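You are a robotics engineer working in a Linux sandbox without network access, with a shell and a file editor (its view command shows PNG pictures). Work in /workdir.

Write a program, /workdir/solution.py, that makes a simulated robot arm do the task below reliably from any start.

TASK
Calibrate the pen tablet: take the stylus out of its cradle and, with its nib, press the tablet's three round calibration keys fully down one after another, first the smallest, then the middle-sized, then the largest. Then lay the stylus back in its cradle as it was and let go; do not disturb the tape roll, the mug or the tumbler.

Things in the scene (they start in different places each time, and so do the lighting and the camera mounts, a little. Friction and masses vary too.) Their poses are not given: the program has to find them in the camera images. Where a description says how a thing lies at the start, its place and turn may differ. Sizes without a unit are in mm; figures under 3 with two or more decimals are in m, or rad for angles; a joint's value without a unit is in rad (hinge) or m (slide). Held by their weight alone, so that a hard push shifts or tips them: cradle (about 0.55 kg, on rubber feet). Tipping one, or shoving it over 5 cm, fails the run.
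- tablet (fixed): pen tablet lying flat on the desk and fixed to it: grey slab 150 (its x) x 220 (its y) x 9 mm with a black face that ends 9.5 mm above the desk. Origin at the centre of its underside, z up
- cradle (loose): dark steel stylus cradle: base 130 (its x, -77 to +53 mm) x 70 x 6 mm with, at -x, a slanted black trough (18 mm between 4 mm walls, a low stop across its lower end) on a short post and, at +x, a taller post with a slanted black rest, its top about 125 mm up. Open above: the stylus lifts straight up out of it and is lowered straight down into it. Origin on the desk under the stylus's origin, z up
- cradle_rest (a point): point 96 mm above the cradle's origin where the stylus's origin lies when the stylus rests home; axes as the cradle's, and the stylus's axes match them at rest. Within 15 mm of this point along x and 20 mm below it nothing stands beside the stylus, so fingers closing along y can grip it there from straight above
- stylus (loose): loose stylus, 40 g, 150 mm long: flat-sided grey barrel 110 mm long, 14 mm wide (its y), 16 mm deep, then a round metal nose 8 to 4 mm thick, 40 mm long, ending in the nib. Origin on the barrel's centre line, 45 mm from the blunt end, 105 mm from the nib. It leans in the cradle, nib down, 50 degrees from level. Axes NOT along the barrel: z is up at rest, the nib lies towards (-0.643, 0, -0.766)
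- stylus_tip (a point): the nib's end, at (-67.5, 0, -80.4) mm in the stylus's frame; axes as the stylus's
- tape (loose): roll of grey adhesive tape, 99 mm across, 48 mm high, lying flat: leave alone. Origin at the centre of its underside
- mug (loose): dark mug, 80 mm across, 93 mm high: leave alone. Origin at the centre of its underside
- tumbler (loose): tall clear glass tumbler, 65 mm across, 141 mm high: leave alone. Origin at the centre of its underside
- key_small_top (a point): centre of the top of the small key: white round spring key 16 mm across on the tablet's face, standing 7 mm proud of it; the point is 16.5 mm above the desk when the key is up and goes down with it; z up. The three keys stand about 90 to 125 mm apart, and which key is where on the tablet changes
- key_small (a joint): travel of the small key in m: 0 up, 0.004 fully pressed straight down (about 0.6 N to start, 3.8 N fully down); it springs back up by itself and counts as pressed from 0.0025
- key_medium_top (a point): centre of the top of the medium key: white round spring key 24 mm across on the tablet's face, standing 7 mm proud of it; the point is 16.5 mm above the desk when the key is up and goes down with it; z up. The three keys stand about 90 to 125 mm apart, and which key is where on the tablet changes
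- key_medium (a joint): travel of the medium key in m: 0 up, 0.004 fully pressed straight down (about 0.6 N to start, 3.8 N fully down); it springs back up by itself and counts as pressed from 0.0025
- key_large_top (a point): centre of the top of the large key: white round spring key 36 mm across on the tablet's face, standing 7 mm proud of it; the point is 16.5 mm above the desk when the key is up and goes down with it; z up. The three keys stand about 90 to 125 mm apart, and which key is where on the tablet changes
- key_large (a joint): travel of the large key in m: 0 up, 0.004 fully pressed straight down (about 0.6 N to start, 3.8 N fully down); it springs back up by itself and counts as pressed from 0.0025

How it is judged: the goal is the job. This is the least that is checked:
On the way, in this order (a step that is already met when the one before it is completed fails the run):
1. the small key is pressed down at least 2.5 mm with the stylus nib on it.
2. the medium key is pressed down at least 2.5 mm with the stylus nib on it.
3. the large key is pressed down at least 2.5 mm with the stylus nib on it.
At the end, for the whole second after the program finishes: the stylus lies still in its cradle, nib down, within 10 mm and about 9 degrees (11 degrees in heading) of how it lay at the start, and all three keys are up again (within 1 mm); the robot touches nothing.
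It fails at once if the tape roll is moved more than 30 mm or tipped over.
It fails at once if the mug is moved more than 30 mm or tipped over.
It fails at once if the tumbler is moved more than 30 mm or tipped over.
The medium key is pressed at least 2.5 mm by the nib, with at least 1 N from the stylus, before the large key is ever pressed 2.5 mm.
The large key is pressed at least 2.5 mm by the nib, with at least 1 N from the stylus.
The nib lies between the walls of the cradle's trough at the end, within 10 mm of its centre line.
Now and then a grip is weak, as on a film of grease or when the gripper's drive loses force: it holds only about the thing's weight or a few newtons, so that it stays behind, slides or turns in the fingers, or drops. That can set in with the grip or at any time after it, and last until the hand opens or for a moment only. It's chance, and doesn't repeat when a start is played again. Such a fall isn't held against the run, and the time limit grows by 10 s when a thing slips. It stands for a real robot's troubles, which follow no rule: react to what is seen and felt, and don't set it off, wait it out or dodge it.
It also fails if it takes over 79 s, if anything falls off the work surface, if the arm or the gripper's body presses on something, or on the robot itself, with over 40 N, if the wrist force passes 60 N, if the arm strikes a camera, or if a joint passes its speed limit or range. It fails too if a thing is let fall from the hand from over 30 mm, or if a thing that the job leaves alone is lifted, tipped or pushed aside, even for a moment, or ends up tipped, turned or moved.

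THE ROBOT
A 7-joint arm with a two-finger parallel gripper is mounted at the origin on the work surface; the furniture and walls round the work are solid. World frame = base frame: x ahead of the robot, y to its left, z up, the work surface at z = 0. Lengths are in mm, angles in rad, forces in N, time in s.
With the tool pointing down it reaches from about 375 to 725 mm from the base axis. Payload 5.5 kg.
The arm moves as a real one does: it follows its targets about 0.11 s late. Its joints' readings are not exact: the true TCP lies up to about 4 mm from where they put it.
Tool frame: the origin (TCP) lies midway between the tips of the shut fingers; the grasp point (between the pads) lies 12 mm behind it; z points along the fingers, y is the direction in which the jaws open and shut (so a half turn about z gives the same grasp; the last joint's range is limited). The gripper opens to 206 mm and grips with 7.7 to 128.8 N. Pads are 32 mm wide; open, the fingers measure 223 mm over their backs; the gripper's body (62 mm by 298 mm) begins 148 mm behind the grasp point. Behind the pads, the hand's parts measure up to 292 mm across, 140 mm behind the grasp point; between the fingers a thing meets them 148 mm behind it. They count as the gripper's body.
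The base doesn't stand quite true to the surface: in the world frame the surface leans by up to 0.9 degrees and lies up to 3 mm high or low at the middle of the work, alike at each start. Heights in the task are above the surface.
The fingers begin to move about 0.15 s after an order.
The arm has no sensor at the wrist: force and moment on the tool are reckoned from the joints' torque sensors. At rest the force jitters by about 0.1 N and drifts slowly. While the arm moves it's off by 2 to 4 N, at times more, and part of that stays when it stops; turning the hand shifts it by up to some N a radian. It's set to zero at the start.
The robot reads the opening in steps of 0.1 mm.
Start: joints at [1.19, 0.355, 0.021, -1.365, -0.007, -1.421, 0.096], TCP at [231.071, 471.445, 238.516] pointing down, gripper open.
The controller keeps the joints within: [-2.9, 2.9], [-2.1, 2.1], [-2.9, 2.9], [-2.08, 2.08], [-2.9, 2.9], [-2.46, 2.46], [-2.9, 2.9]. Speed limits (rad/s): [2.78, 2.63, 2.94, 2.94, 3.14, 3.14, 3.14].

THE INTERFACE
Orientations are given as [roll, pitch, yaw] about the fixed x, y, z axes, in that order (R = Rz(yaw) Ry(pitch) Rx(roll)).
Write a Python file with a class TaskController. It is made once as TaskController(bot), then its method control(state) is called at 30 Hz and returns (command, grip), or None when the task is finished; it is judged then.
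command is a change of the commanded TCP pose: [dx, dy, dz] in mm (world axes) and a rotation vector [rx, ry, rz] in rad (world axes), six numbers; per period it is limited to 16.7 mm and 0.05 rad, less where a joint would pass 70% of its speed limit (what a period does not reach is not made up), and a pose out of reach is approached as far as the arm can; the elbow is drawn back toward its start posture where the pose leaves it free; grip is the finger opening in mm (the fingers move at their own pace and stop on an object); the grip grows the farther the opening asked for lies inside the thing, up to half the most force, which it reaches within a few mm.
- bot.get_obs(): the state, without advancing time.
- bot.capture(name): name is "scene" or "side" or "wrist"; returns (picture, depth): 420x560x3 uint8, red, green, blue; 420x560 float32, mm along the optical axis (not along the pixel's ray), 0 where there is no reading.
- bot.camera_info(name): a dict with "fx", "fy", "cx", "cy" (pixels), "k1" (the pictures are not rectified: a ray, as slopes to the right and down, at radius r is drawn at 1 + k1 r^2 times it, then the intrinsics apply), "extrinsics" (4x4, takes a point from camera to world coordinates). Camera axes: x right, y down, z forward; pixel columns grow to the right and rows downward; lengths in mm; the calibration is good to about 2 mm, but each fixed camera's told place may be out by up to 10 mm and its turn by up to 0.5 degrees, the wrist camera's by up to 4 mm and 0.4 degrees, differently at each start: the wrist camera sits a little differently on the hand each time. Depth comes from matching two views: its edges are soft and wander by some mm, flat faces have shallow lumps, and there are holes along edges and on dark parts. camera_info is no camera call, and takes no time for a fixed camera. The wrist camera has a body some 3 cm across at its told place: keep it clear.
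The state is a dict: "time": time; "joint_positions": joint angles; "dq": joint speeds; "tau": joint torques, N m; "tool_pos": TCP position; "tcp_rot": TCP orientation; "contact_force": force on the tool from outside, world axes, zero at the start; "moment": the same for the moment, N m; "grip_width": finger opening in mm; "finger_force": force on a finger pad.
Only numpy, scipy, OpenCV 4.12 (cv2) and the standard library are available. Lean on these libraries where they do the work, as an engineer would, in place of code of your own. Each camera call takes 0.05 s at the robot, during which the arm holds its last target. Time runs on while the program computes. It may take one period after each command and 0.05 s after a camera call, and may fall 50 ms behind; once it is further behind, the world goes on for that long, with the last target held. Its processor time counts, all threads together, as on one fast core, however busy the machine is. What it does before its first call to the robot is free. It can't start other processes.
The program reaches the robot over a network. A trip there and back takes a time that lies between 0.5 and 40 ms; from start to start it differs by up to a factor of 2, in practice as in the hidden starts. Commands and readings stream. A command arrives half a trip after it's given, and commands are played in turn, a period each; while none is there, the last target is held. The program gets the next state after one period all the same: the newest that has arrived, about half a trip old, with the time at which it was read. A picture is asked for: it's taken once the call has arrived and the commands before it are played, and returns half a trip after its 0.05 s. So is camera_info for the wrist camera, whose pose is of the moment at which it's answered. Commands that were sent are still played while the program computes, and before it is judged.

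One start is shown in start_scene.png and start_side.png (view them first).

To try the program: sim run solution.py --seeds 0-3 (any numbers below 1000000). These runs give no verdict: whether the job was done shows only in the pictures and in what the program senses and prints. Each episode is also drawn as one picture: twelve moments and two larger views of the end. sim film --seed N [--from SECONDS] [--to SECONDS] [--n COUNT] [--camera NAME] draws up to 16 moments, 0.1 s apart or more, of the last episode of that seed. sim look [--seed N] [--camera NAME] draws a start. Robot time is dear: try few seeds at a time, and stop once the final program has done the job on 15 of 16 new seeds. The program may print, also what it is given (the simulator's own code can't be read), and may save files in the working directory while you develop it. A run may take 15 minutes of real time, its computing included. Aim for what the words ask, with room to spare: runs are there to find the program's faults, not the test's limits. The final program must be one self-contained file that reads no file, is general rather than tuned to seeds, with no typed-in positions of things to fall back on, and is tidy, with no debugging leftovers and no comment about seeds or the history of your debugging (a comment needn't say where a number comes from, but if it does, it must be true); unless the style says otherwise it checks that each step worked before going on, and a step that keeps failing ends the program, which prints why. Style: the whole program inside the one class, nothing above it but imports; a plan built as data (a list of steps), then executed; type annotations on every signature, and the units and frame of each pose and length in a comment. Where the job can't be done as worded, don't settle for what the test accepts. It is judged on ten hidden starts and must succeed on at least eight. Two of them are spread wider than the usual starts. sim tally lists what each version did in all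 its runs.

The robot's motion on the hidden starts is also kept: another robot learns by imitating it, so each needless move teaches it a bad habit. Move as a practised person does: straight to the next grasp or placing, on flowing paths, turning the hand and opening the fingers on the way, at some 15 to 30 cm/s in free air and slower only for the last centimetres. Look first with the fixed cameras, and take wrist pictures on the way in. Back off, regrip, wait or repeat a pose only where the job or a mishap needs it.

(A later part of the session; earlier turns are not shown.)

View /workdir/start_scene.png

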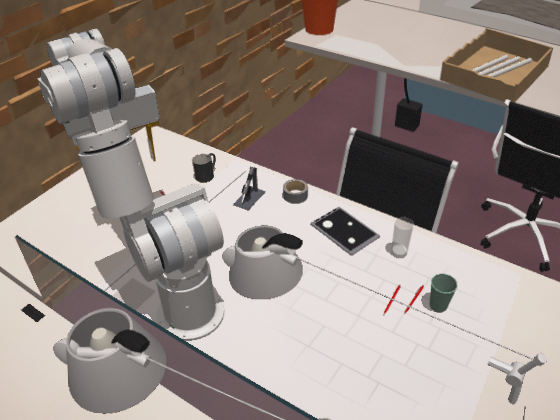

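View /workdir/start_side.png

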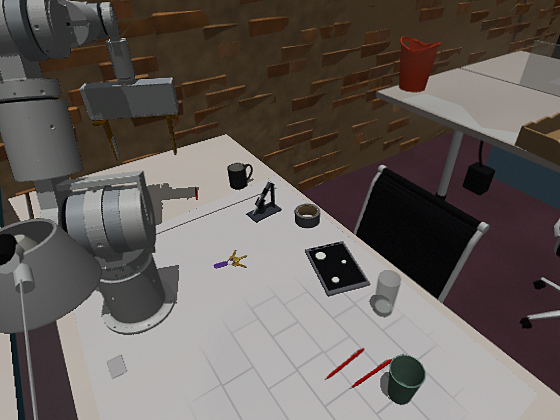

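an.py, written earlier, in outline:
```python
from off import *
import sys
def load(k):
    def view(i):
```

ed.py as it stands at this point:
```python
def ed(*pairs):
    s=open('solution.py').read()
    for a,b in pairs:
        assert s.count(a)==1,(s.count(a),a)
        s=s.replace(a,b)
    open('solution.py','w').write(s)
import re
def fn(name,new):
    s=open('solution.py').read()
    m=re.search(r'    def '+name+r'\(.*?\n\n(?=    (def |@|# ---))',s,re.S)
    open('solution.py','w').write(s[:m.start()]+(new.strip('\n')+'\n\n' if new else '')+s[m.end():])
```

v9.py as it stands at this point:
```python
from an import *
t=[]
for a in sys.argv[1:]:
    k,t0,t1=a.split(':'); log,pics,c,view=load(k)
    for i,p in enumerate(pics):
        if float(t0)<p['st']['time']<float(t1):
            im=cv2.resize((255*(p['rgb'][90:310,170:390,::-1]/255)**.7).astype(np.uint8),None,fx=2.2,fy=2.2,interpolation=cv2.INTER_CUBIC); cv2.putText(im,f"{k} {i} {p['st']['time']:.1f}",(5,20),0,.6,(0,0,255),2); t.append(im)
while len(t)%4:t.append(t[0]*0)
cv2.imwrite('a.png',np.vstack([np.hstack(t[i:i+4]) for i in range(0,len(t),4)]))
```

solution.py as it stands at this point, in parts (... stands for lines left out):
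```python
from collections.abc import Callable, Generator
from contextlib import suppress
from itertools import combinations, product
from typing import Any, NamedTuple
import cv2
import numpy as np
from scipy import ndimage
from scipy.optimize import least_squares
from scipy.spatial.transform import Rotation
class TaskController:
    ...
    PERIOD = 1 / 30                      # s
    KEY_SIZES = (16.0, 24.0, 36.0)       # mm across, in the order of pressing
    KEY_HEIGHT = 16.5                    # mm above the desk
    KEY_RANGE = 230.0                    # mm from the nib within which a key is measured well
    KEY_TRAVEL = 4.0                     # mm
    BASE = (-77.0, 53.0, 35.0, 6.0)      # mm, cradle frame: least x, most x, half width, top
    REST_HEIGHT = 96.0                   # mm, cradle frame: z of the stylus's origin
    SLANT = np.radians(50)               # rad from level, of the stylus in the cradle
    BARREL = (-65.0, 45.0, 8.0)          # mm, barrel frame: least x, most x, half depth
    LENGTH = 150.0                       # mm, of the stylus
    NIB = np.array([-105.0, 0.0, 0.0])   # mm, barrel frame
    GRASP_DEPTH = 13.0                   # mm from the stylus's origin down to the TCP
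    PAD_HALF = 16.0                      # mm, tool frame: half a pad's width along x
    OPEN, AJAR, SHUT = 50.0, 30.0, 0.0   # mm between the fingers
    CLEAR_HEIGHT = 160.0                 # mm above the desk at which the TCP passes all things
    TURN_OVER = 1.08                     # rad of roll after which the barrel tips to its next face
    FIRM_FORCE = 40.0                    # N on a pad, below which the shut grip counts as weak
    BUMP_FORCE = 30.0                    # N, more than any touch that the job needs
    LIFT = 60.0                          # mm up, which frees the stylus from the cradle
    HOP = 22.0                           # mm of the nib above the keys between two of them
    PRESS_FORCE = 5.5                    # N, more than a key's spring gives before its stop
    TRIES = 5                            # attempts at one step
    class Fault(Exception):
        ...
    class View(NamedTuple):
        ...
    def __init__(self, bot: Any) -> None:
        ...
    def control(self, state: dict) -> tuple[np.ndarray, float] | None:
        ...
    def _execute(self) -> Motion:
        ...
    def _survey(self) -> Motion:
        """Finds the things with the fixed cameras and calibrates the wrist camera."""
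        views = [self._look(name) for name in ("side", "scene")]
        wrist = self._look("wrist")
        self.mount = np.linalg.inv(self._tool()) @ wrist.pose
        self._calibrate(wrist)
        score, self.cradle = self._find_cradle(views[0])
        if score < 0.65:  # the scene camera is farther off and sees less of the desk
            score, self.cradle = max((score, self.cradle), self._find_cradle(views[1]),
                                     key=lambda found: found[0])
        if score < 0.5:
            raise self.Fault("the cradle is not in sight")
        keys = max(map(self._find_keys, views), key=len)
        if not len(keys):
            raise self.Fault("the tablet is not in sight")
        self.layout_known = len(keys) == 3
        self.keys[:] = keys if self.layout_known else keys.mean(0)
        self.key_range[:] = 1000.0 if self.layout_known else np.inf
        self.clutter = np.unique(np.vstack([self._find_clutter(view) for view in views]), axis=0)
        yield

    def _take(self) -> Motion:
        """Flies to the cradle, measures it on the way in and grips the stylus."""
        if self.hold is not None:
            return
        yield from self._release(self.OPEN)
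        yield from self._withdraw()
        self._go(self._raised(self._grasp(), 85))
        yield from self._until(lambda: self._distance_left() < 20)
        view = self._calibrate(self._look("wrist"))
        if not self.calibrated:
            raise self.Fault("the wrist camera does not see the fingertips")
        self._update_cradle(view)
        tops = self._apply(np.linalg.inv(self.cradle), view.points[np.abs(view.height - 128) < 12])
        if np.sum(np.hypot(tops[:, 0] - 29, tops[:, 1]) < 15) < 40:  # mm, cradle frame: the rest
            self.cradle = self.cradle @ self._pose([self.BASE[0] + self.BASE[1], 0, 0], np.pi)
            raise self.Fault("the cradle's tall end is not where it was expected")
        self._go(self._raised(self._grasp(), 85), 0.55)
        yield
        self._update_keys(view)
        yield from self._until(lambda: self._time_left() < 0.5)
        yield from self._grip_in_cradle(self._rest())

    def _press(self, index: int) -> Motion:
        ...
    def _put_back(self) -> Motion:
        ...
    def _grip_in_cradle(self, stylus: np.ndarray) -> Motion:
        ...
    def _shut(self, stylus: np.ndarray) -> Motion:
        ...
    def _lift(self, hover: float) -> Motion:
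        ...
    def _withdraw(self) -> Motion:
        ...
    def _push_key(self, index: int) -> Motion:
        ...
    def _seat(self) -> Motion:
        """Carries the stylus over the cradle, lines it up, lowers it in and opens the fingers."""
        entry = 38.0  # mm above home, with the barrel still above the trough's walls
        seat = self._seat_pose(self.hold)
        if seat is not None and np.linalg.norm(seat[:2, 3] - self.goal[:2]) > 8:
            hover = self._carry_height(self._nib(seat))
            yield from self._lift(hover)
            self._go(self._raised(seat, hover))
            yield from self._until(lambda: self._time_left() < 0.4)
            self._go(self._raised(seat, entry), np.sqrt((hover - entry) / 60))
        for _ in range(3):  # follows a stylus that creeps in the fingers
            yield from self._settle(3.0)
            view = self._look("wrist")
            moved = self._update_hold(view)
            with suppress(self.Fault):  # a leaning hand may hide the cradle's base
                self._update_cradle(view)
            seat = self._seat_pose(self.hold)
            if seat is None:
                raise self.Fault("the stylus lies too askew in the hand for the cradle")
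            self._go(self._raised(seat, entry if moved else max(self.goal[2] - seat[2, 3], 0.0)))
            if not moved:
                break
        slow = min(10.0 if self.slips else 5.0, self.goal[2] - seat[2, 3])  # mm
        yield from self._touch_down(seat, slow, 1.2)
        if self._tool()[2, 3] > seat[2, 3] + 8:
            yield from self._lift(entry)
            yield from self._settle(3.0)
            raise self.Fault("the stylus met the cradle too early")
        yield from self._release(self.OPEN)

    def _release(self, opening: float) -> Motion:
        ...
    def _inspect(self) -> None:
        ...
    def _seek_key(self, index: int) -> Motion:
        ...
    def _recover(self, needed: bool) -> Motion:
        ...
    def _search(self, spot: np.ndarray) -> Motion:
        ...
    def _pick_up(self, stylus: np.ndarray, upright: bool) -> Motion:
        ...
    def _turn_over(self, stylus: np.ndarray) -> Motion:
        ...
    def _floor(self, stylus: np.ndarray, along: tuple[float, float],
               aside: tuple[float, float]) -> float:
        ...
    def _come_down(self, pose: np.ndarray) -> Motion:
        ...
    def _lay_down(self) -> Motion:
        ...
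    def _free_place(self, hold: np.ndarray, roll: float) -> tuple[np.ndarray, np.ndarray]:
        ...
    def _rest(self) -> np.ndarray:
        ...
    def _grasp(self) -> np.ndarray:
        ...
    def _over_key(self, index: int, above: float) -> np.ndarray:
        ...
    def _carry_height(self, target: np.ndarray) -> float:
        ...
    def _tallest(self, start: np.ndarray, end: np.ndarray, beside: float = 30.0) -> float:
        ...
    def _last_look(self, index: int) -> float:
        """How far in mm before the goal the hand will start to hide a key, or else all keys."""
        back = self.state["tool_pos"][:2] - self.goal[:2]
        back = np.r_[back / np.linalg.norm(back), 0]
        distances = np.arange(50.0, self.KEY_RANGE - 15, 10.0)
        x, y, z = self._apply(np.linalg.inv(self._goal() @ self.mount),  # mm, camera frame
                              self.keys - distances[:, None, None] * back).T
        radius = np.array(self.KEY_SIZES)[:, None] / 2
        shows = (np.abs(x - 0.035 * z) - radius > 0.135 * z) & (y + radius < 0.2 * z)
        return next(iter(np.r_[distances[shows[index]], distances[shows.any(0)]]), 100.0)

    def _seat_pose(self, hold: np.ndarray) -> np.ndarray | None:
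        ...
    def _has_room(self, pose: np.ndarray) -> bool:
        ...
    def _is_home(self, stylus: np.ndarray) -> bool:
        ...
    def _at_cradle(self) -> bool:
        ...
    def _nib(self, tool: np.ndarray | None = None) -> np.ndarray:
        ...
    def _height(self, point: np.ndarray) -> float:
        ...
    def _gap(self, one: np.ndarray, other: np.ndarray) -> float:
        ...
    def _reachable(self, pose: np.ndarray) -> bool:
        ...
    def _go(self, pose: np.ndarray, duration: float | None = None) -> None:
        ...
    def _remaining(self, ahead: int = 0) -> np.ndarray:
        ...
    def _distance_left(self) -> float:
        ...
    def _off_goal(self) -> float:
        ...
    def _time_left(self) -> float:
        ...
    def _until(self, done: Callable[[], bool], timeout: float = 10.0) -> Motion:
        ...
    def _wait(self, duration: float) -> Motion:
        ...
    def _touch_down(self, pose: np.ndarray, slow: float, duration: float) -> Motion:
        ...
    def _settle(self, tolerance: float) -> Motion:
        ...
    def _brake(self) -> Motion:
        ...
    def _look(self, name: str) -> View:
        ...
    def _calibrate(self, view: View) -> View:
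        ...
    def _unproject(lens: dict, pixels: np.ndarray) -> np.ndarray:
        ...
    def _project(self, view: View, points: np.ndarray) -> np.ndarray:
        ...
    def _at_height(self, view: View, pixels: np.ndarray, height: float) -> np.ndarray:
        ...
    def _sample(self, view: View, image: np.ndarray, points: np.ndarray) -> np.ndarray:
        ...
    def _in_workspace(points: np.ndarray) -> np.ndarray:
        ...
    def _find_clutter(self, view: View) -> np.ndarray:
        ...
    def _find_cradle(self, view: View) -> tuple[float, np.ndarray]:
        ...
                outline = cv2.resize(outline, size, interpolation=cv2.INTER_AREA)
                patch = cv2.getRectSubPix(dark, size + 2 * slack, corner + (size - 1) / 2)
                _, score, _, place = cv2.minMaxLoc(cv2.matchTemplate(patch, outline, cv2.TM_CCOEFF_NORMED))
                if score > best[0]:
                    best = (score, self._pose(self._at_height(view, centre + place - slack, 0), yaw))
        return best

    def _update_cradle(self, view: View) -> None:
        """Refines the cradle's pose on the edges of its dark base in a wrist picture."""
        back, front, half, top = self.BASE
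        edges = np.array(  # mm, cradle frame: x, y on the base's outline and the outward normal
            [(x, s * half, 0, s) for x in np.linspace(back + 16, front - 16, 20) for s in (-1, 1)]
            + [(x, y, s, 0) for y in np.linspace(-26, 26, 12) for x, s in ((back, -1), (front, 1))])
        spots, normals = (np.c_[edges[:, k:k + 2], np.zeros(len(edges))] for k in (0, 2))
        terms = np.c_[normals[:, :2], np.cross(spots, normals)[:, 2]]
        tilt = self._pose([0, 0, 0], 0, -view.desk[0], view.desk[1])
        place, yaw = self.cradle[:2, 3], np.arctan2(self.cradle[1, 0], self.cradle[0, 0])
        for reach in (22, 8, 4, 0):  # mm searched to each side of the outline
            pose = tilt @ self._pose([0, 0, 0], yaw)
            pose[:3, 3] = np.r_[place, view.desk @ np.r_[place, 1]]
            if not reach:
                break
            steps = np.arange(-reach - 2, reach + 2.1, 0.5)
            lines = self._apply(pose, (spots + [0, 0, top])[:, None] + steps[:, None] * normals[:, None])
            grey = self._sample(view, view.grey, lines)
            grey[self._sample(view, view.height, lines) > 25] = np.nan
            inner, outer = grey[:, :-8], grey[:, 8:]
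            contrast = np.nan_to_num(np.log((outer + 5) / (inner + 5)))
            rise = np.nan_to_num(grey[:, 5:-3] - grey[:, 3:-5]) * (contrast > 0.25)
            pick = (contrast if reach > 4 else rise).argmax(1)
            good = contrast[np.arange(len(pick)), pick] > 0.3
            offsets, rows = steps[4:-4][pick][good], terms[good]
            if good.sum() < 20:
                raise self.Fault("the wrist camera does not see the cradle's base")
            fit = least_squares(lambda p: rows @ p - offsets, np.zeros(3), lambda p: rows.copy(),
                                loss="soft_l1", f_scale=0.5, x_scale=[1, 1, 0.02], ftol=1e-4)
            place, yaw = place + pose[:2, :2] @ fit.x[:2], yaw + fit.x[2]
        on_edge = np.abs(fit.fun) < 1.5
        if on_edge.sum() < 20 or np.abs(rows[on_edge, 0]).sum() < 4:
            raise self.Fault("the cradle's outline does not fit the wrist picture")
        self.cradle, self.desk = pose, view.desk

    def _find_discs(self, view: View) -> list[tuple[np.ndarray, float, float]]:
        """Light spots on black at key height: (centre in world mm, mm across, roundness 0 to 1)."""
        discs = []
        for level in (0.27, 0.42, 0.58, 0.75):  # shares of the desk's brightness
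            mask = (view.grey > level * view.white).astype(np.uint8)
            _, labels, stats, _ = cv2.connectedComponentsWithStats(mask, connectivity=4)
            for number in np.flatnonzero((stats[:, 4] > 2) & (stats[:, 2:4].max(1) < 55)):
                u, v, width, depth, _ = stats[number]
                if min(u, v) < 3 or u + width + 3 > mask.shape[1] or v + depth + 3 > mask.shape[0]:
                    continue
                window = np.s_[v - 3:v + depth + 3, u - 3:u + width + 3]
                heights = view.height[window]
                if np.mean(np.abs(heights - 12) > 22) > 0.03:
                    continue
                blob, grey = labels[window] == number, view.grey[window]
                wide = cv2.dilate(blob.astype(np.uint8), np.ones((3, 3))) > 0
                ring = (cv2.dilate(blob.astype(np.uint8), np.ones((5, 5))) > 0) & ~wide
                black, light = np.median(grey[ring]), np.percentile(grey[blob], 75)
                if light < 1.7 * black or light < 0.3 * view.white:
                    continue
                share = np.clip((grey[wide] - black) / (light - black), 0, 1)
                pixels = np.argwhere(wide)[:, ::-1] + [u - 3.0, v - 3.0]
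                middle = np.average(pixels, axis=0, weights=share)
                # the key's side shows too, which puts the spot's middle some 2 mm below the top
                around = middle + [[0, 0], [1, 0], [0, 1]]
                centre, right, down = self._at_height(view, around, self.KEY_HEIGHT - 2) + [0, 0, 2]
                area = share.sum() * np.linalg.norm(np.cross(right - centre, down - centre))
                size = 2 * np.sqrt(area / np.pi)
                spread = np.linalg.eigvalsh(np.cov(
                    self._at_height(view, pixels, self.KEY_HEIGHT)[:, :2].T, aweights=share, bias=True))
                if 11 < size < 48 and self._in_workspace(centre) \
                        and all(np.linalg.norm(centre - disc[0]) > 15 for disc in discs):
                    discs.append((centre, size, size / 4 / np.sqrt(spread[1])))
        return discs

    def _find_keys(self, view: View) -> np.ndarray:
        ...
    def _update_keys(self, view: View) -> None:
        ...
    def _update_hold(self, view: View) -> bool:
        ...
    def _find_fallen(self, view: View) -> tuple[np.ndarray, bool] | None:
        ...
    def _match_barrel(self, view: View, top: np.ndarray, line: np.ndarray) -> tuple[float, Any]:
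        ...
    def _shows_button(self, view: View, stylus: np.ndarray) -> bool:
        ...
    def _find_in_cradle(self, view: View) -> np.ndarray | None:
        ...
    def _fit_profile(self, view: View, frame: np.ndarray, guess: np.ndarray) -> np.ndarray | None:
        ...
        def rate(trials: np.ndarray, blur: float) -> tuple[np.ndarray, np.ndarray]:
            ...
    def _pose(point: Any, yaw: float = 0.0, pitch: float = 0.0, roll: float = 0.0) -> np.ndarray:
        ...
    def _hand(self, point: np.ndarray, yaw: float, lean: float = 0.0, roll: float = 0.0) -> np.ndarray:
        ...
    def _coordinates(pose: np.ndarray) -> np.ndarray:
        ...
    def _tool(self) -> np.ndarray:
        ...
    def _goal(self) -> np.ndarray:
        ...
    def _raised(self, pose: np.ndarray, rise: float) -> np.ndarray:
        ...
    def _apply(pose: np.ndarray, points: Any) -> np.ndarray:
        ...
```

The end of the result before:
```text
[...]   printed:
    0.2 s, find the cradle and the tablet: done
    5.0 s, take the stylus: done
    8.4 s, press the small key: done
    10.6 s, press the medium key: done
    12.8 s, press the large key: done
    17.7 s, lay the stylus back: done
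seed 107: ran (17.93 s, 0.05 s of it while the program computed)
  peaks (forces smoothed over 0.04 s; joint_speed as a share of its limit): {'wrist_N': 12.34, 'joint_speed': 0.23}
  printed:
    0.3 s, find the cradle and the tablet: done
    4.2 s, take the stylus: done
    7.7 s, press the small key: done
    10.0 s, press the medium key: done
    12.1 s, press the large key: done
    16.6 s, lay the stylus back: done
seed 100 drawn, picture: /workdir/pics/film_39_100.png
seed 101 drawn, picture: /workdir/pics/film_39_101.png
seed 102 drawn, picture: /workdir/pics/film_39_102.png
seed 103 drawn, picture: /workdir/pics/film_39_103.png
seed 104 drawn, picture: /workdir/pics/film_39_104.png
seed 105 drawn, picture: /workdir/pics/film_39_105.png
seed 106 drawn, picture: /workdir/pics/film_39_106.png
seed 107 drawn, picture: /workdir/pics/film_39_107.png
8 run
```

```bash
cd /workdir; cat solution.py wrap.py > dev.py; sim run dev.py --seeds 102,103 | grep -v drawn | tee o.txt; cat > v16.py <<'E'
from an import *
import re
t=[]
for k in re.findall(r'id (\d+)',open('o.txt').read()):
    log,pics,c,view=load(k); row=[]
    for i in (0,1,3,6):
        v=view(i); im=v.rgb[...,::-1].copy()
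        if i<2: s,p=c._find_cradle(v); print(s,xyy(p),xyy(pics[-1]['cradle']),c._find_keys(v)[:,:2].round().tolist())
        else: p=c.cradle; print([np.r_[d[0],d[1:]] for d in c._find_discs(v)])
        cv2.polylines(im,[np.int32(c._project(v,c._apply(p,[[-77,-35,6],[53,-35,6],[53,35,6],[-77,35,6]])).round())],True,(0,0,255))
        row.append(cv2.resize(im[110:330,160:400],None,fx=2,fy=2))
    t.append(np.hstack(row))
cv2.imwrite('a.png',np.vstack(t))
E
python3 v16.py
```

View /workdir/a.png

```text
seed 102: ran (27.35 s, 0.06 s of it while the program computed)
  peaks (forces smoothed over 0.04 s; joint_speed as a share of its limit): {'wrist_N': 11.07, 'joint_speed': 0.23}
  printed:
    0.3 s, find the cradle and the tablet: done
    4.3 s, take the stylus: done
    6.0 s, press the small key: the grip has gone weak
       down 9.4 [620.03, 119.23, 80.79, 0.05, 0.0, -0.0] short 0.8
       home off [0.5 0.  0.7] -1.1
    17.2 s, press the small key: done
    19.3 s, press the medium key: done
    21.4 s, press the large key: done
       down 24.8 [621.05, 119.19, 83.03, 0.05, -0.0, 0.0] short 0.9
       home off [0.8 0.  0.5] -0.9
    26.0 s, lay the stylus back: done
    id 83693 cradle [619.97 119.14  81.82   0.05] keys [[475.0, -254.0], [557.0, -215.0], [501.0, -133.0]] [  4.  95. 125.] pics 17
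seed 103: ran (19.48 s, 0.11 s of it while the program computed)
  peaks (forces smoothed over 0.04 s; joint_speed as a share of its limit): {'wrist_N': 12.03, 'joint_speed': 0.37}
  printed:
    0.3 s, find the cradle and the tablet: done
    3.1 s, take the stylus: the cradle's outline does not fit the wrist picture
    3.4 s, take the stylus: the cradle's outline does not fit the wrist picture
    3.7 s, take the stylus: the cradle's outline does not fit the wrist picture
    4.0 s, take the stylus: the cradle's outline does not fit the wrist picture
    5.9 s, take the stylus: done
    9.1 s, press the small key: done
    11.4 s, press the medium key: done
    13.4 s, press the large key: done
       down 17.0 [494.54, -67.42, 82.57, 0.13, 0.0, 0.0] short 0.9
       home off [0.5 0.  0.5] -0.3
    18.1 s, lay the stylus back: done
    id 60110 cradle [494.3  -67.47  83.19   0.13] keys [[556.0, 83.0], [543.0, 205.0], [609.0, 148.0]] [122.   2.  88.] pics 15
2 run
0.8137661218643188 [619.02 104.1   -7.04   0.  ] [618.76 119.74  -1.18   2.8 ] [[478.0, -269.0], [560.0, -229.0], [503.0, -147.0]]
0.0 [0. 0. 0. 0.] [618.76 119.74  -1.18   2.8 ] [[474.0, -248.0], [556.0, -208.0], [499.0, -126.0]]
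[array([ 556.9 , -215.37,   14.  ,   25.48,    0.91])]
[array([ 557.39, -213.78,   13.14,   24.63,    0.97])]
0.6210302710533142 [483.03 -52.25   6.8    7.5 ] [493.28 -66.46   0.2    7.22] [[551.0, 100.0], [537.0, 223.0], [604.0, 166.0]]
0.6797183156013489 [490.5  -88.58  -0.96  30.  ] [493.28 -66.46   0.2    7.22] [[558.0, 76.0], [546.0, 198.0], [612.0, 141.0]]
[array([610.37, 149.72,  17.57,  35.6 ,   1.  ]), array([544.26, 207.18,  18.8 ,  23.89,   0.98]), array([556.72,  85.22,  17.48,  15.75,   0.97])]
[array([610.82, 148.81,  17.66,  35.76,   1.  ]), array([544.79, 206.26,  18.88,  23.88,   0.99]), array([557.11,  84.22,  17.53,  15.65,   0.98])]
```

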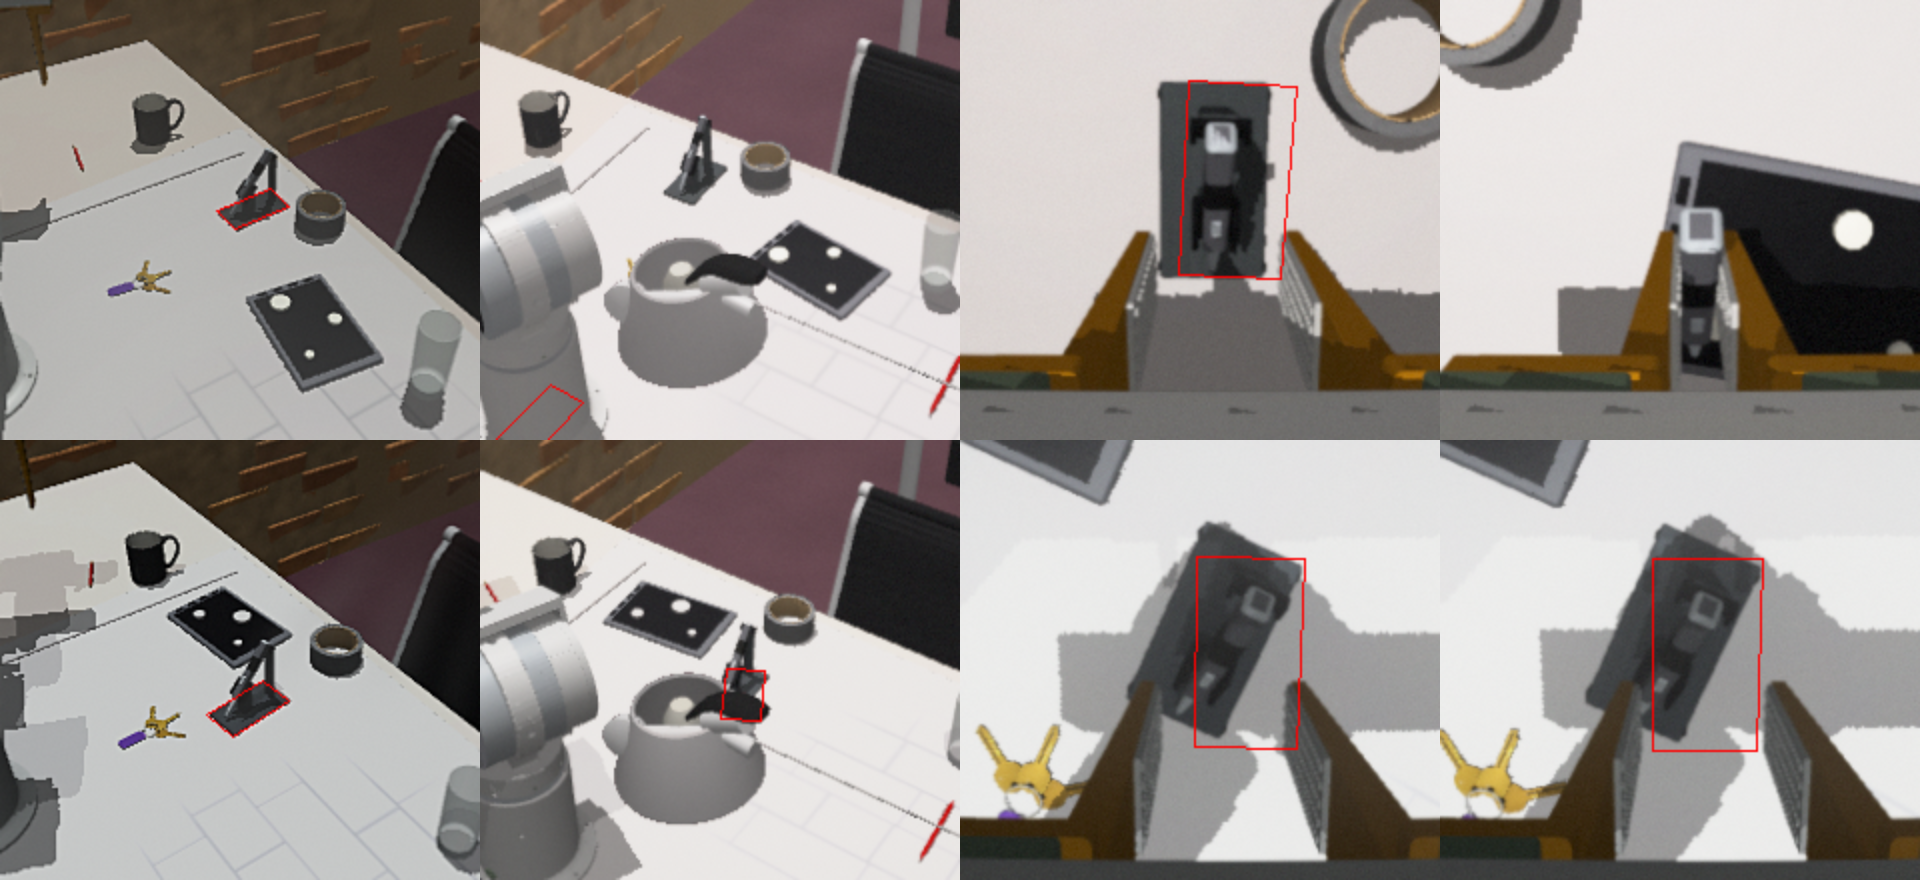

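```bash
cd /workdir; python3 - <<'E'
from ed import *
ed(("""        self._update_cradle(view)
        tops = self._apply(np.linalg.inv(self.cradle), view.points[np.abs(view.height - 128) < 12])
        if np.sum(np.hypot(tops[:, 0] - 29, tops[:, 1]) < 15) < 40:  # mm, cradle frame: the rest
            self.cradle = self.cradle @ self._pose([self.BASE[0] + self.BASE[1], 0, 0], np.pi)
            raise self.Fault("the cradle's tall end is not where it was expected")
""","""        self._sight_cradle(view)
        self._update_cradle(view)
"""),
("    def _update_cradle(",'''    def _sight_cradle(self, view: View) -> None:
        """Sets the cradle's rough pose by its tall and its low end in a wrist picture's depth."""
        high = view.points[(view.height > 115) & (view.height < 140)][:, :2]  # mm, world x and y
        high = high[np.linalg.norm(high - self.cradle[:2, 3], axis=1) < 80]
        if len(high) < 40:
            raise self.Fault("the wrist camera does not see the cradle's rest")
        rest = np.median(high, axis=0)
        low = view.points[(view.height > 55) & (view.height < 85)][:, :2]
        low = low[np.abs(np.linalg.norm(low - rest, axis=1) - 60) < 20]
        if len(low) < 40:
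            raise self.Fault("the wrist camera does not see the cradle's trough")
        x, y = rest - np.median(low, axis=0)
        self.cradle = self._pose(np.r_[rest, view.desk @ np.r_[rest, 1]], np.arctan2(y, x)) \\
            @ self._pose([-26, 0, 0])  # mm, cradle frame: from the rest to the origin

    def _update_cradle('''),
("score < 0.65:","score < 0.55:"),("for reach in (22, 8, 4, 0)","for reach in (16, 8, 4, 0)"))
E
cat > v17.py <<'E'
from an import *
import glob
for f in sorted(glob.glob('d/r*.pkl')):
    log,pics,c,view=load(f[3:-4]); o=[]
    for i in (0,1):
        v=view(i); C=pics[4]['cradle']; m=(v.height>55)&(v.height<150)&(np.linalg.norm(v.points[...,:2]-C[:2,3],axis=2)<90); sc=v.lens['fx']/c._apply(np.linalg.inv(v.pose),C[:3,3])[2]; o.append((int(v.height[m].max()),int((v.height[m]>90).sum()),int(m.sum()/sc**2)))
    v=view(3); c._sight_cradle(v); a=xyy(c.cradle); c._update_cradle(v); b=xyy(c.cradle); print(f[3:-4],(a-b).round(1),(b-xyy(pics[-1]['cradle'])).round(1),o)
log,pics,c,view=load('83693')
for i in range(9,14):
    v=view(i); print(i,c.state['time'],c.state['tool_pos'],c.hold is not None and np.linalg.norm((c._nib()-c.keys[0])[:2]),[np.r_[d[0],d[1:]] for d in c._find_discs(v)])
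E
python3 v17.py; python3 v9.py 83693:12.5:16
```

View /workdir/a.png

```text
39829 [ 1.1 -1.  -0.2 -0.6] [-0.8  1.  -0.2 -0.2] [(118, 48, 2179), (102, 17, 1397)]
49168 [ 0.6 -0.8 -0.1 -4. ] [-0.6  1.1 -0.3 -0.2] [(129, 92, 2362), (121, 55, 1747)]
57782 [ 1.9 -0.8 -0.4  0.2] [-0.8  0.6 -0.  -0.1] [(125, 40, 1573), (110, 32, 2219)]
59127 [ 2.9 -0.4 -0.4 -2.1] [ 0.1 -0.1 -0.   0.2] [(129, 61, 2306), (116, 43, 2078)]
59240 [ 0.8  0.1 -0.4  0.3] [-0.9  0.8  0.2 -0.1] [(120, 30, 1774), (112, 20, 1369)]
60110 [ 0.7  0.6 -0.2 -2.3] [-0.3  1.5 -0.  -1.4] [(130, 45, 1808), (117, 48, 2418)]
61679 [ 0.2  1.7 -0.4  0.3] [ 0.  0. -0. -0.] [(121, 27, 1685), (114, 24, 1317)]
62328 [ 1.5 -0.2 -0.4 -1. ] [-0.5  0.8  0.1  0.1] [(125, 63, 1970), (120, 34, 1615)]
63501 [ 1.2  0.2 -0.3 -1.8] [-0.1  0.   0.   0. ] [(122, 29, 1450), (114, 42, 1784)]
65041 [ 2.   0.3 -0.4 -0.1] [-1.   0.7  0.2 -0.1] [(121, 23, 1115), (123, 34, 1257)]
66652 [ 1.4  3.6 -0.3 -0.9] [-0.2 -0.3  0.1 -0.6] [(120, 17, 1061), (106, 21, 1032)]
69611 [ 1.   1.  -0.3 -0.5] [-0.5  1.   0.1  0.1] [(124, 41, 1407), (115, 37, 1820)]
72886 [ 0.7  0.2 -0.3  0.1] [-0.4  1.4 -0.3 -0. ] [(126, 76, 1879), (112, 44, 1908)]
74013 [ 1.1 -0.4 -0.2 -3.2] [ 0.1 -0.1  0.   0.3] [(128, 87, 2499), (114, 35, 1517)]
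78234 [ 1.   2.8 -0.4 -2.5] [ 0.  -0.3 -0.2 -0.3] [(121, 27, 1398), (118, 44, 1994)]
80260 [ 0.8  1.7 -0.3 -4.2] [-0.6  0.9  0.1 -0.1] [(126, 65, 2365), (112, 28, 1711)]
81302 [ 0.1  0.6 -0.2 -1.1] [-0.4  1.  -0.1  0.5] [(125, 40, 1584), (125, 49, 1796)]
81999 [-1.1  2.3  0.  -6.3] [-8.6 -2.2 -0.2  1.6] [(126, 70, 1822), (117, 33, 1375)]
83052 [ 1.  -1.  -0.3  0.3] [-1.2  1.5 -0.   0.2] [(125, 40, 1925), (117, 46, 1988)]
83693 [ 0.9 -1.1 -0.3 -0.7] [ 0.5  0.7  0.1 -0.2] [(121, 43, 1986), (95, 6, 856)]
9 12.175 [621.43 119.91  82.66] 380.66105982098304 []
10 12.975 [622.48 122.54 139.59] 383.65262797639036 [array([ 557.43, -215.51,   14.37,   25.66,    0.9 ])]
11 14.3417 [ 554.57 -192.21  144.85] 61.60970933072708 [array([ 503.43, -130.91,   14.44,   33.6 ,    0.91])]
12 15.2083 [ 507.25 -325.07  143.43] 80.82196357204586 [array([ 558.05, -213.88,   13.2 ,   24.3 ,    0.99]), array([ 501.78, -132.44,   14.46,   36.75,    0.98]), array([ 476.08, -253.66,   13.4 ,   16.75,    0.96])]
13 17.675 [ 541.03 -252.16   89.29] 4.368132661134532 [array([ 556.95, -214.5 ,   12.08,   24.27,    0.99]), array([ 500.87, -132.94,   13.46,   36.52,    0.99])]
```

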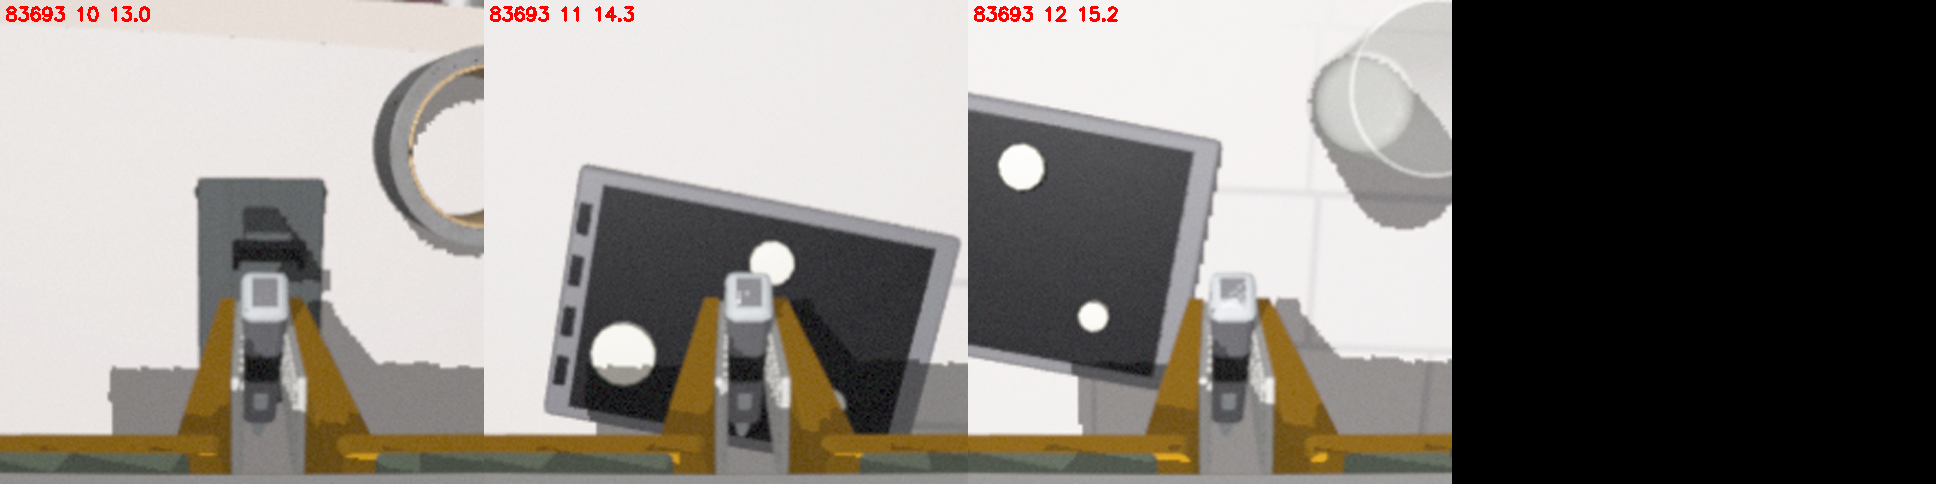

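```bash
cd /workdir; cp solution.py prev.py; python3 - <<'E'
from ed import *
ed(("""                share = np.clip((grey[wide] - black) / (light - black), 0, 1)
""","""                light = cv2.dilate(grey, np.ones((3, 3)))  # per pixel, as a shadow may cross the key
                inner = cv2.erode(blob.astype(np.uint8), np.ones((3, 3)))
                share = np.clip((grey - black) / np.maximum(light - black, 1), inner, 1)[wide]
"""),
("""        return next(iter(np.r_[distances[shows[index]], distances[shows.any(0)]]), 100.0)
""","""        worth = 2 * shows.any(0) + shows.sum(0) + shows[index] - distances / 80
        return distances[worth.argmax()]
"""),
("How far in mm before the goal the hand will start to hide a key, or else all keys.","How far in mm before the goal the keys are near, yet not hidden by the hand."))
E
cat > v18.py <<'E'
from an import *
import glob,prev
A={0:[],1:[]}
for f in sorted(glob.glob('d/r*.pkl')):
    log,pics,c,view=load(f[3:-4]); v=view(0); print(f[3:-4],np.linalg.norm(c._find_keys(v)-pics[-1]['keys'],axis=1).round(),sorted(round(d[1]) for d in c._find_discs(v) if d[2]>.65),end=' | ')
    for i in range(3,len(pics)):
        v=view(i)
        for m,D in enumerate((prev.TaskController._find_discs(c,v),c._find_discs(v))):
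            for d in D:
                e=np.linalg.norm(pics[-1]['keys']-d[0],axis=1)
                if e.min()<15: A[m].append((d[1]-c.KEY_SIZES[e.argmin()],d[2]))
print()
for m in A: a=np.array(A[m]); print(len(a),np.percentile(a[:,0],[2,10,50,90,98]),((a[:,0]>-1.5)&(a[:,0]<2.5)&(a[:,1]>.85)).mean())
E
python3 v18.py
```

```text
39829 [13. 13. 13.] [17, 25, 37] | 49168 [3. 3. 3.] [17, 26, 38] | 57782 [15. 15. 15.] [13, 16, 24, 36] | 59127 [11.  9.  9.] [18, 26, 38] | 59240 [4. 4. 4.] [16, 24, 36] | 60110 [19. 20. 20.] [16, 24, 36] | 61679 [18. 19. 22.] [12, 16, 17, 24, 36] | 62328 [12. 14. 13.] [17, 25, 36] | 63501 [10.  9.  9.] [17, 25, 37] | 65041 [10. 11. 10.] [17, 25, 37] | 66652 [13. 13. 13.] [16, 24, 36, 37] | 69611 [6. 6. 6.] [16, 24, 37] | 72886 [14. 12. 13.] [17, 25, 37] | 74013 [10. 10. 10.] [16, 24, 36] | 78234 [8. 8. 8.] [18, 21, 25, 37] | 80260 [12. 12. 13.] [17, 24, 37] | 81302 [3. 3. 3.] [17, 25, 37] | 81999 [19. 18. 18.] [16, 17, 25, 36] | 83052 [9. 8. 9.] [16, 24, 37] | 83693 [15. 15. 15.] [16, 24, 36] | 
306 [-3.3  -0.29  0.46  1.21  1.94] 0.9215686274509803
306 [0.09 0.37 1.33 2.77 4.24] 0.8366013071895425
```

```bash
cd /workdir; sed -i 's/light = cv2.dilate(grey, np.ones((3, 3)))/light = cv2.dilate(grey, np.ones((5, 5)))/' solution.py; python3 v18.py; sim run solution.py --seeds 200-207 | grep -v "drawn\|printed\|find the cradle and the tablet: done"
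```

```text
39829 [13. 13. 13.] [17, 25, 37] | 49168 [3. 3. 3.] [17, 25, 37] | 57782 [15. 15. 15.] [16, 23, 36] | 59127 [11.  9.  9.] [18, 25, 37] | 59240 [4. 4. 4.] [16, 23, 35] | 60110 [19. 20. 20.] [16, 24, 36] | 61679 [18. 19. 22.] [16, 24, 36] | 62328 [13. 14. 13.] [17, 25, 36] | 63501 [10.  9. 10.] [16, 25, 36] | 65041 [10. 11. 10.] [16, 24, 37] | 66652 [13. 13. 13.] [16, 24, 36, 36] | 69611 [7. 7. 7.] [16, 24, 37] | 72886 [14. 12. 13.] [16, 24, 36] | 74013 [10. 10. 10.] [16, 24, 36] | 78234 [8. 8. 8.] [17, 24, 36] | 80260 [13. 12. 13.] [17, 24, 37] | 81302 [3. 3. 3.] [17, 25, 37] | 81999 [19. 18. 18.] [14, 16, 24, 36] | 83052 [9. 8. 8.] [16, 24, 36] | 83693 [15. 15. 15.] [15, 24, 35] | 
306 [-3.3  -0.29  0.46  1.21  1.94] 0.9215686274509803
306 [-0.11  0.13  0.93  2.23  3.76] 0.9052287581699346
seed 200: ran (19.57 s)
  peaks (forces smoothed over 0.04 s; joint_speed as a share of its limit): {'wrist_N': 12.89, 'joint_speed': 0.26}
    3.5 s, take the stylus: done
    7.9 s, press the small key: done
    9.9 s, press the medium key: done
    12.0 s, press the large key: done
    18.2 s, lay the stylus back: done
seed 201: ran (17.64 s)
  peaks (forces smoothed over 0.04 s; joint_speed as a share of its limit): {'wrist_N': 11.95, 'joint_speed': 0.24}
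    3.5 s, take the stylus: done
    7.5 s, press the small key: done
    9.6 s, press the medium key: done
    11.7 s, press the large key: done
    16.3 s, lay the stylus back: done
seed 202: ran (18.57 s)
  peaks (forces smoothed over 0.04 s; joint_speed as a share of its limit): {'wrist_N': 13.66, 'joint_speed': 0.28}
    3.5 s, take the stylus: done
    8.0 s, press the small key: done
    10.1 s, press the medium key: done
    12.2 s, press the large key: done
    17.2 s, lay the stylus back: done
seed 203: ran (18.42 s, 0.06 s of it while the program computed)
  peaks (forces smoothed over 0.04 s; joint_speed as a share of its limit): {'wrist_N': 12.24, 'joint_speed': 0.26}
    3.8 s, take the stylus: done
    7.3 s, press the small key: done
    9.7 s, press the medium key: done
    11.9 s, press the large key: done
    17.1 s, lay the stylus back: done
seed 204: ran (17.77 s)
  peaks (forces smoothed over 0.04 s; joint_speed as a share of its limit): {'wrist_N': 12.55, 'joint_speed': 0.24}
    3.7 s, take the stylus: done
    7.2 s, press the small key: done
    9.7 s, press the medium key: done
    11.9 s, press the large key: done
    16.4 s, lay the stylus back: done
seed 205: ran (23.24 s)
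  peaks (forces smoothed over 0.04 s; joint_speed as a share of its limit): {'wrist_N': 12.87, 'joint_speed': 0.23}
    4.4 s, take the stylus: done
    5.1 s, press the small key: the grip has gone weak
    12.9 s, press the small key: done
    14.9 s, press the medium key: done
    16.9 s, press the large key: done
    21.9 s, lay the stylus back: done
seed 206: ran (17.9 s)
  peaks (forces smoothed over 0.04 s; joint_speed as a share of its limit): {'wrist_N': 12.42, 'joint_speed': 0.3}
    4.1 s, take the stylus: done
    7.3 s, press the small key: done
    9.6 s, press the medium key: done
    11.7 s, press the large key: done
    16.5 s, lay the stylus back: done
seed 207: ran (17.53 s, 0.06 s of it while the program computed)
  peaks (forces smoothed over 0.04 s; joint_speed as a share of its limit): {'wrist_N': 13.86, 'joint_speed': 0.25}
    3.6 s, take the stylus: done
    7.2 s, press the small key: done
    9.3 s, press the medium key: done
    11.7 s, press the large key: done
    16.2 s, lay the stylus back: done
8 run
```

```bash
cd /workdir; sim run solution.py --seeds 208-215 | grep -v "drawn\|printed\|find the cradle and the tablet: done"; sim tally | tail -8; python3 - <<'E'
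import cv2,glob,os,numpy as np
t=[]
for s in range(200,216):
    f=max(glob.glob(f'pics/film_*_{s}.png'),key=os.path.getmtime); im=cv2.imread(f)
    a=np.hstack([im[810:1010,240:370],im[830:1030,790:990]]); cv2.putText(a,str(s),(2,14),0,.5,(0,0,255)); t.append(a)
cv2.imwrite('a.png',cv2.resize(np.vstack([np.hstack(t[i:i+4]) for i in range(0,16,4)]),None,fx=1.45,fy=1.45,interpolation=cv2.INTER_CUBIC))
E
```

View /workdir/a.png

```text
seed 208: ran (19.17 s)
  peaks (forces smoothed over 0.04 s; joint_speed as a share of its limit): {'wrist_N': 12.99, 'joint_speed': 0.22}
    3.9 s, take the stylus: done
    8.5 s, press the small key: done
    10.7 s, press the medium key: done
    12.9 s, press the large key: done
    17.8 s, lay the stylus back: done
seed 209: ran (19.01 s, 0.05 s of it while the program computed)
  peaks (forces smoothed over 0.04 s; joint_speed as a share of its limit): {'wrist_N': 11.02, 'joint_speed': 0.31}
    5.0 s, take the stylus: done
    8.9 s, press the small key: done
    11.0 s, press the medium key: done
    13.1 s, press the large key: done
    17.6 s, lay the stylus back: done
seed 210: ran (30.17 s)
  peaks (forces smoothed over 0.04 s; joint_speed as a share of its limit): {'wrist_N': 11.71, 'joint_speed': 0.33}
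    5.2 s, take the stylus: done
    5.3 s, press the small key: the grip has gone weak
    10.2 s, press the small key: the grip has gone weak
    18.9 s, press the small key: done
    21.1 s, press the medium key: done
    23.4 s, press the large key: done
    28.8 s, lay the stylus back: done
seed 211: ran (18.95 s)
  peaks (forces smoothed over 0.04 s; joint_speed as a share of its limit): {'wrist_N': 11.81, 'joint_speed': 0.31}
    3.4 s, take the stylus: done
    8.0 s, press the small key: done
    10.2 s, press the medium key: done
    12.3 s, press the large key: done
    17.6 s, lay the stylus back: done
seed 212: ran (20.31 s)
  peaks (forces smoothed over 0.04 s; joint_speed as a share of its limit): {'wrist_N': 11.67, 'joint_speed': 0.27}
    5.0 s, take the stylus: done
    9.5 s, press the small key: done
    11.9 s, press the medium key: done
    13.9 s, press the large key: done
    18.9 s, lay the stylus back: done
seed 213: ran (21.2 s, 0.05 s of it while the program computed)
  peaks (forces smoothed over 0.04 s; joint_speed as a share of its limit): {'wrist_N': 12.91, 'joint_speed': 0.3}
    5.7 s, take the stylus: done
    10.4 s, press the small key: done
    12.4 s, press the medium key: done
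    14.6 s, press the large key: done
    19.8 s, lay the stylus back: done
seed 214: ran (18.2 s)
  peaks (forces smoothed over 0.04 s; joint_speed as a share of its limit): {'wrist_N': 12.76, 'joint_speed': 0.26}
    3.9 s, take the stylus: done
    7.4 s, press the small key: done
    9.5 s, press the medium key: done
    11.6 s, press the large key: done
    16.8 s, lay the stylus back: done
seed 215: ran (19.86 s)
  peaks (forces smoothed over 0.04 s; joint_speed as a share of its limit): {'wrist_N': 12.7, 'joint_speed': 0.26}
    3.5 s, take the stylus: done
    7.6 s, press the small key: done
    9.8 s, press the medium key: done
    10.2 s, press the large key: the grip has gone weak
    12.5 s, press the large key: done
    18.5 s, lay the stylus back: done
8 run
version 7, dev.py: 2 runs, on seeds 7,9; peak wrist force 22 N, highest fall 58 mm, largest shift of a thing to be left alone 0 mm
version 8, dev.py: 6 runs, on seeds 10-15; peak wrist force 13 N, highest fall 0 mm, largest shift of a thing to be left alone 0 mm
version 9, dev.py: 1 runs, on seeds 15; peak wrist force 13 N, highest fall 0 mm, largest shift of a thing to be left alone 0 mm
version 10, dev.py: 1 runs, on seeds 16; peak wrist force 28 N, highest fall 0 mm, largest shift of a thing to be left alone 0 mm
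version 11, dev.py: 1 runs, on seeds 17; peak wrist force 12 N, highest fall 58 mm, largest shift of a thing to be left alone 0 mm
version 12, solution.py: 8 runs, on seeds 100-107; peak wrist force 13 N, highest fall 0 mm, largest shift of a thing to be left alone 0 mm
version 13, dev.py: 2 runs, on seeds 102-103; peak wrist force 12 N, highest fall 0 mm, largest shift of a thing to be left alone 0 mm
version 14, solution.py as it stands: 16 runs, on seeds 200-215; peak wrist force 14 N, highest fall 0 mm, largest shift of a thing to be left alone 0 mm
```

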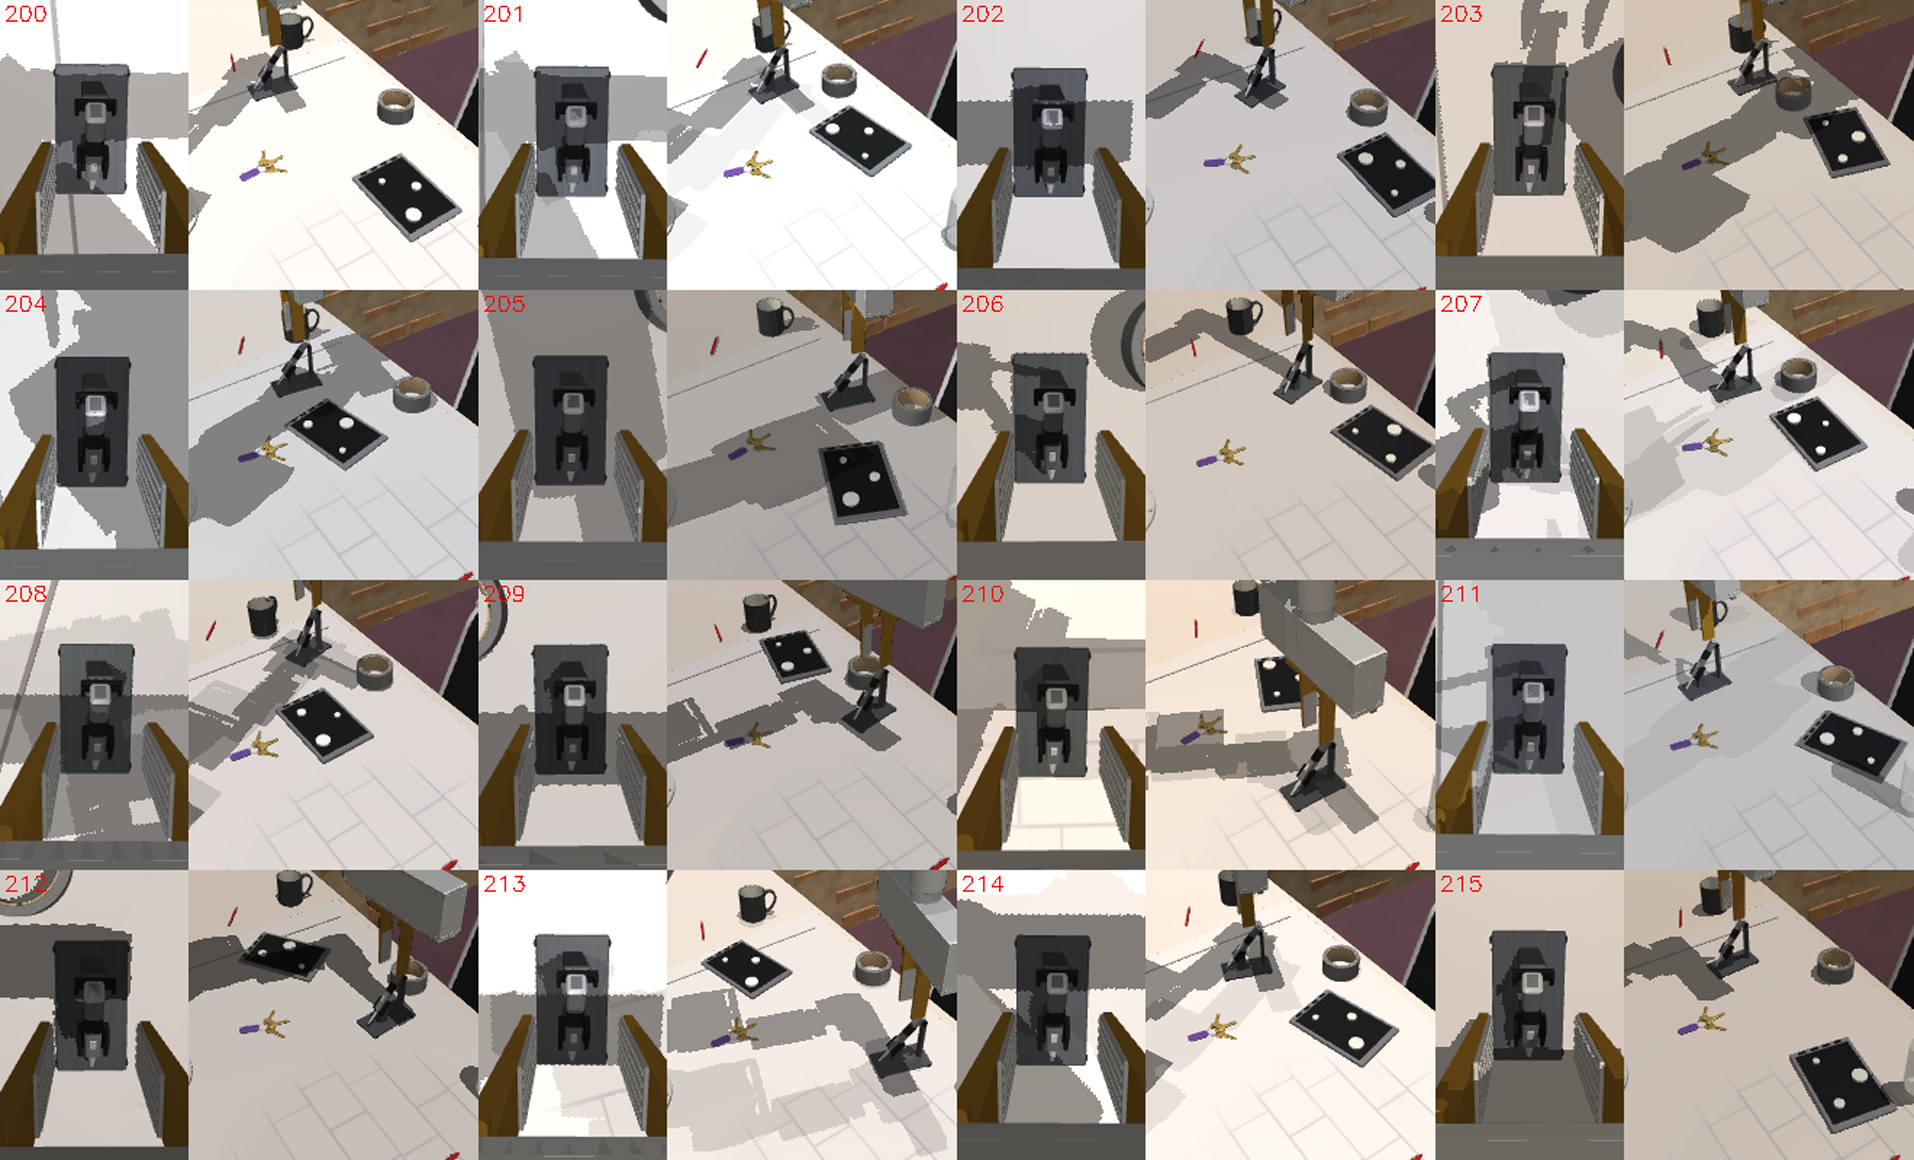

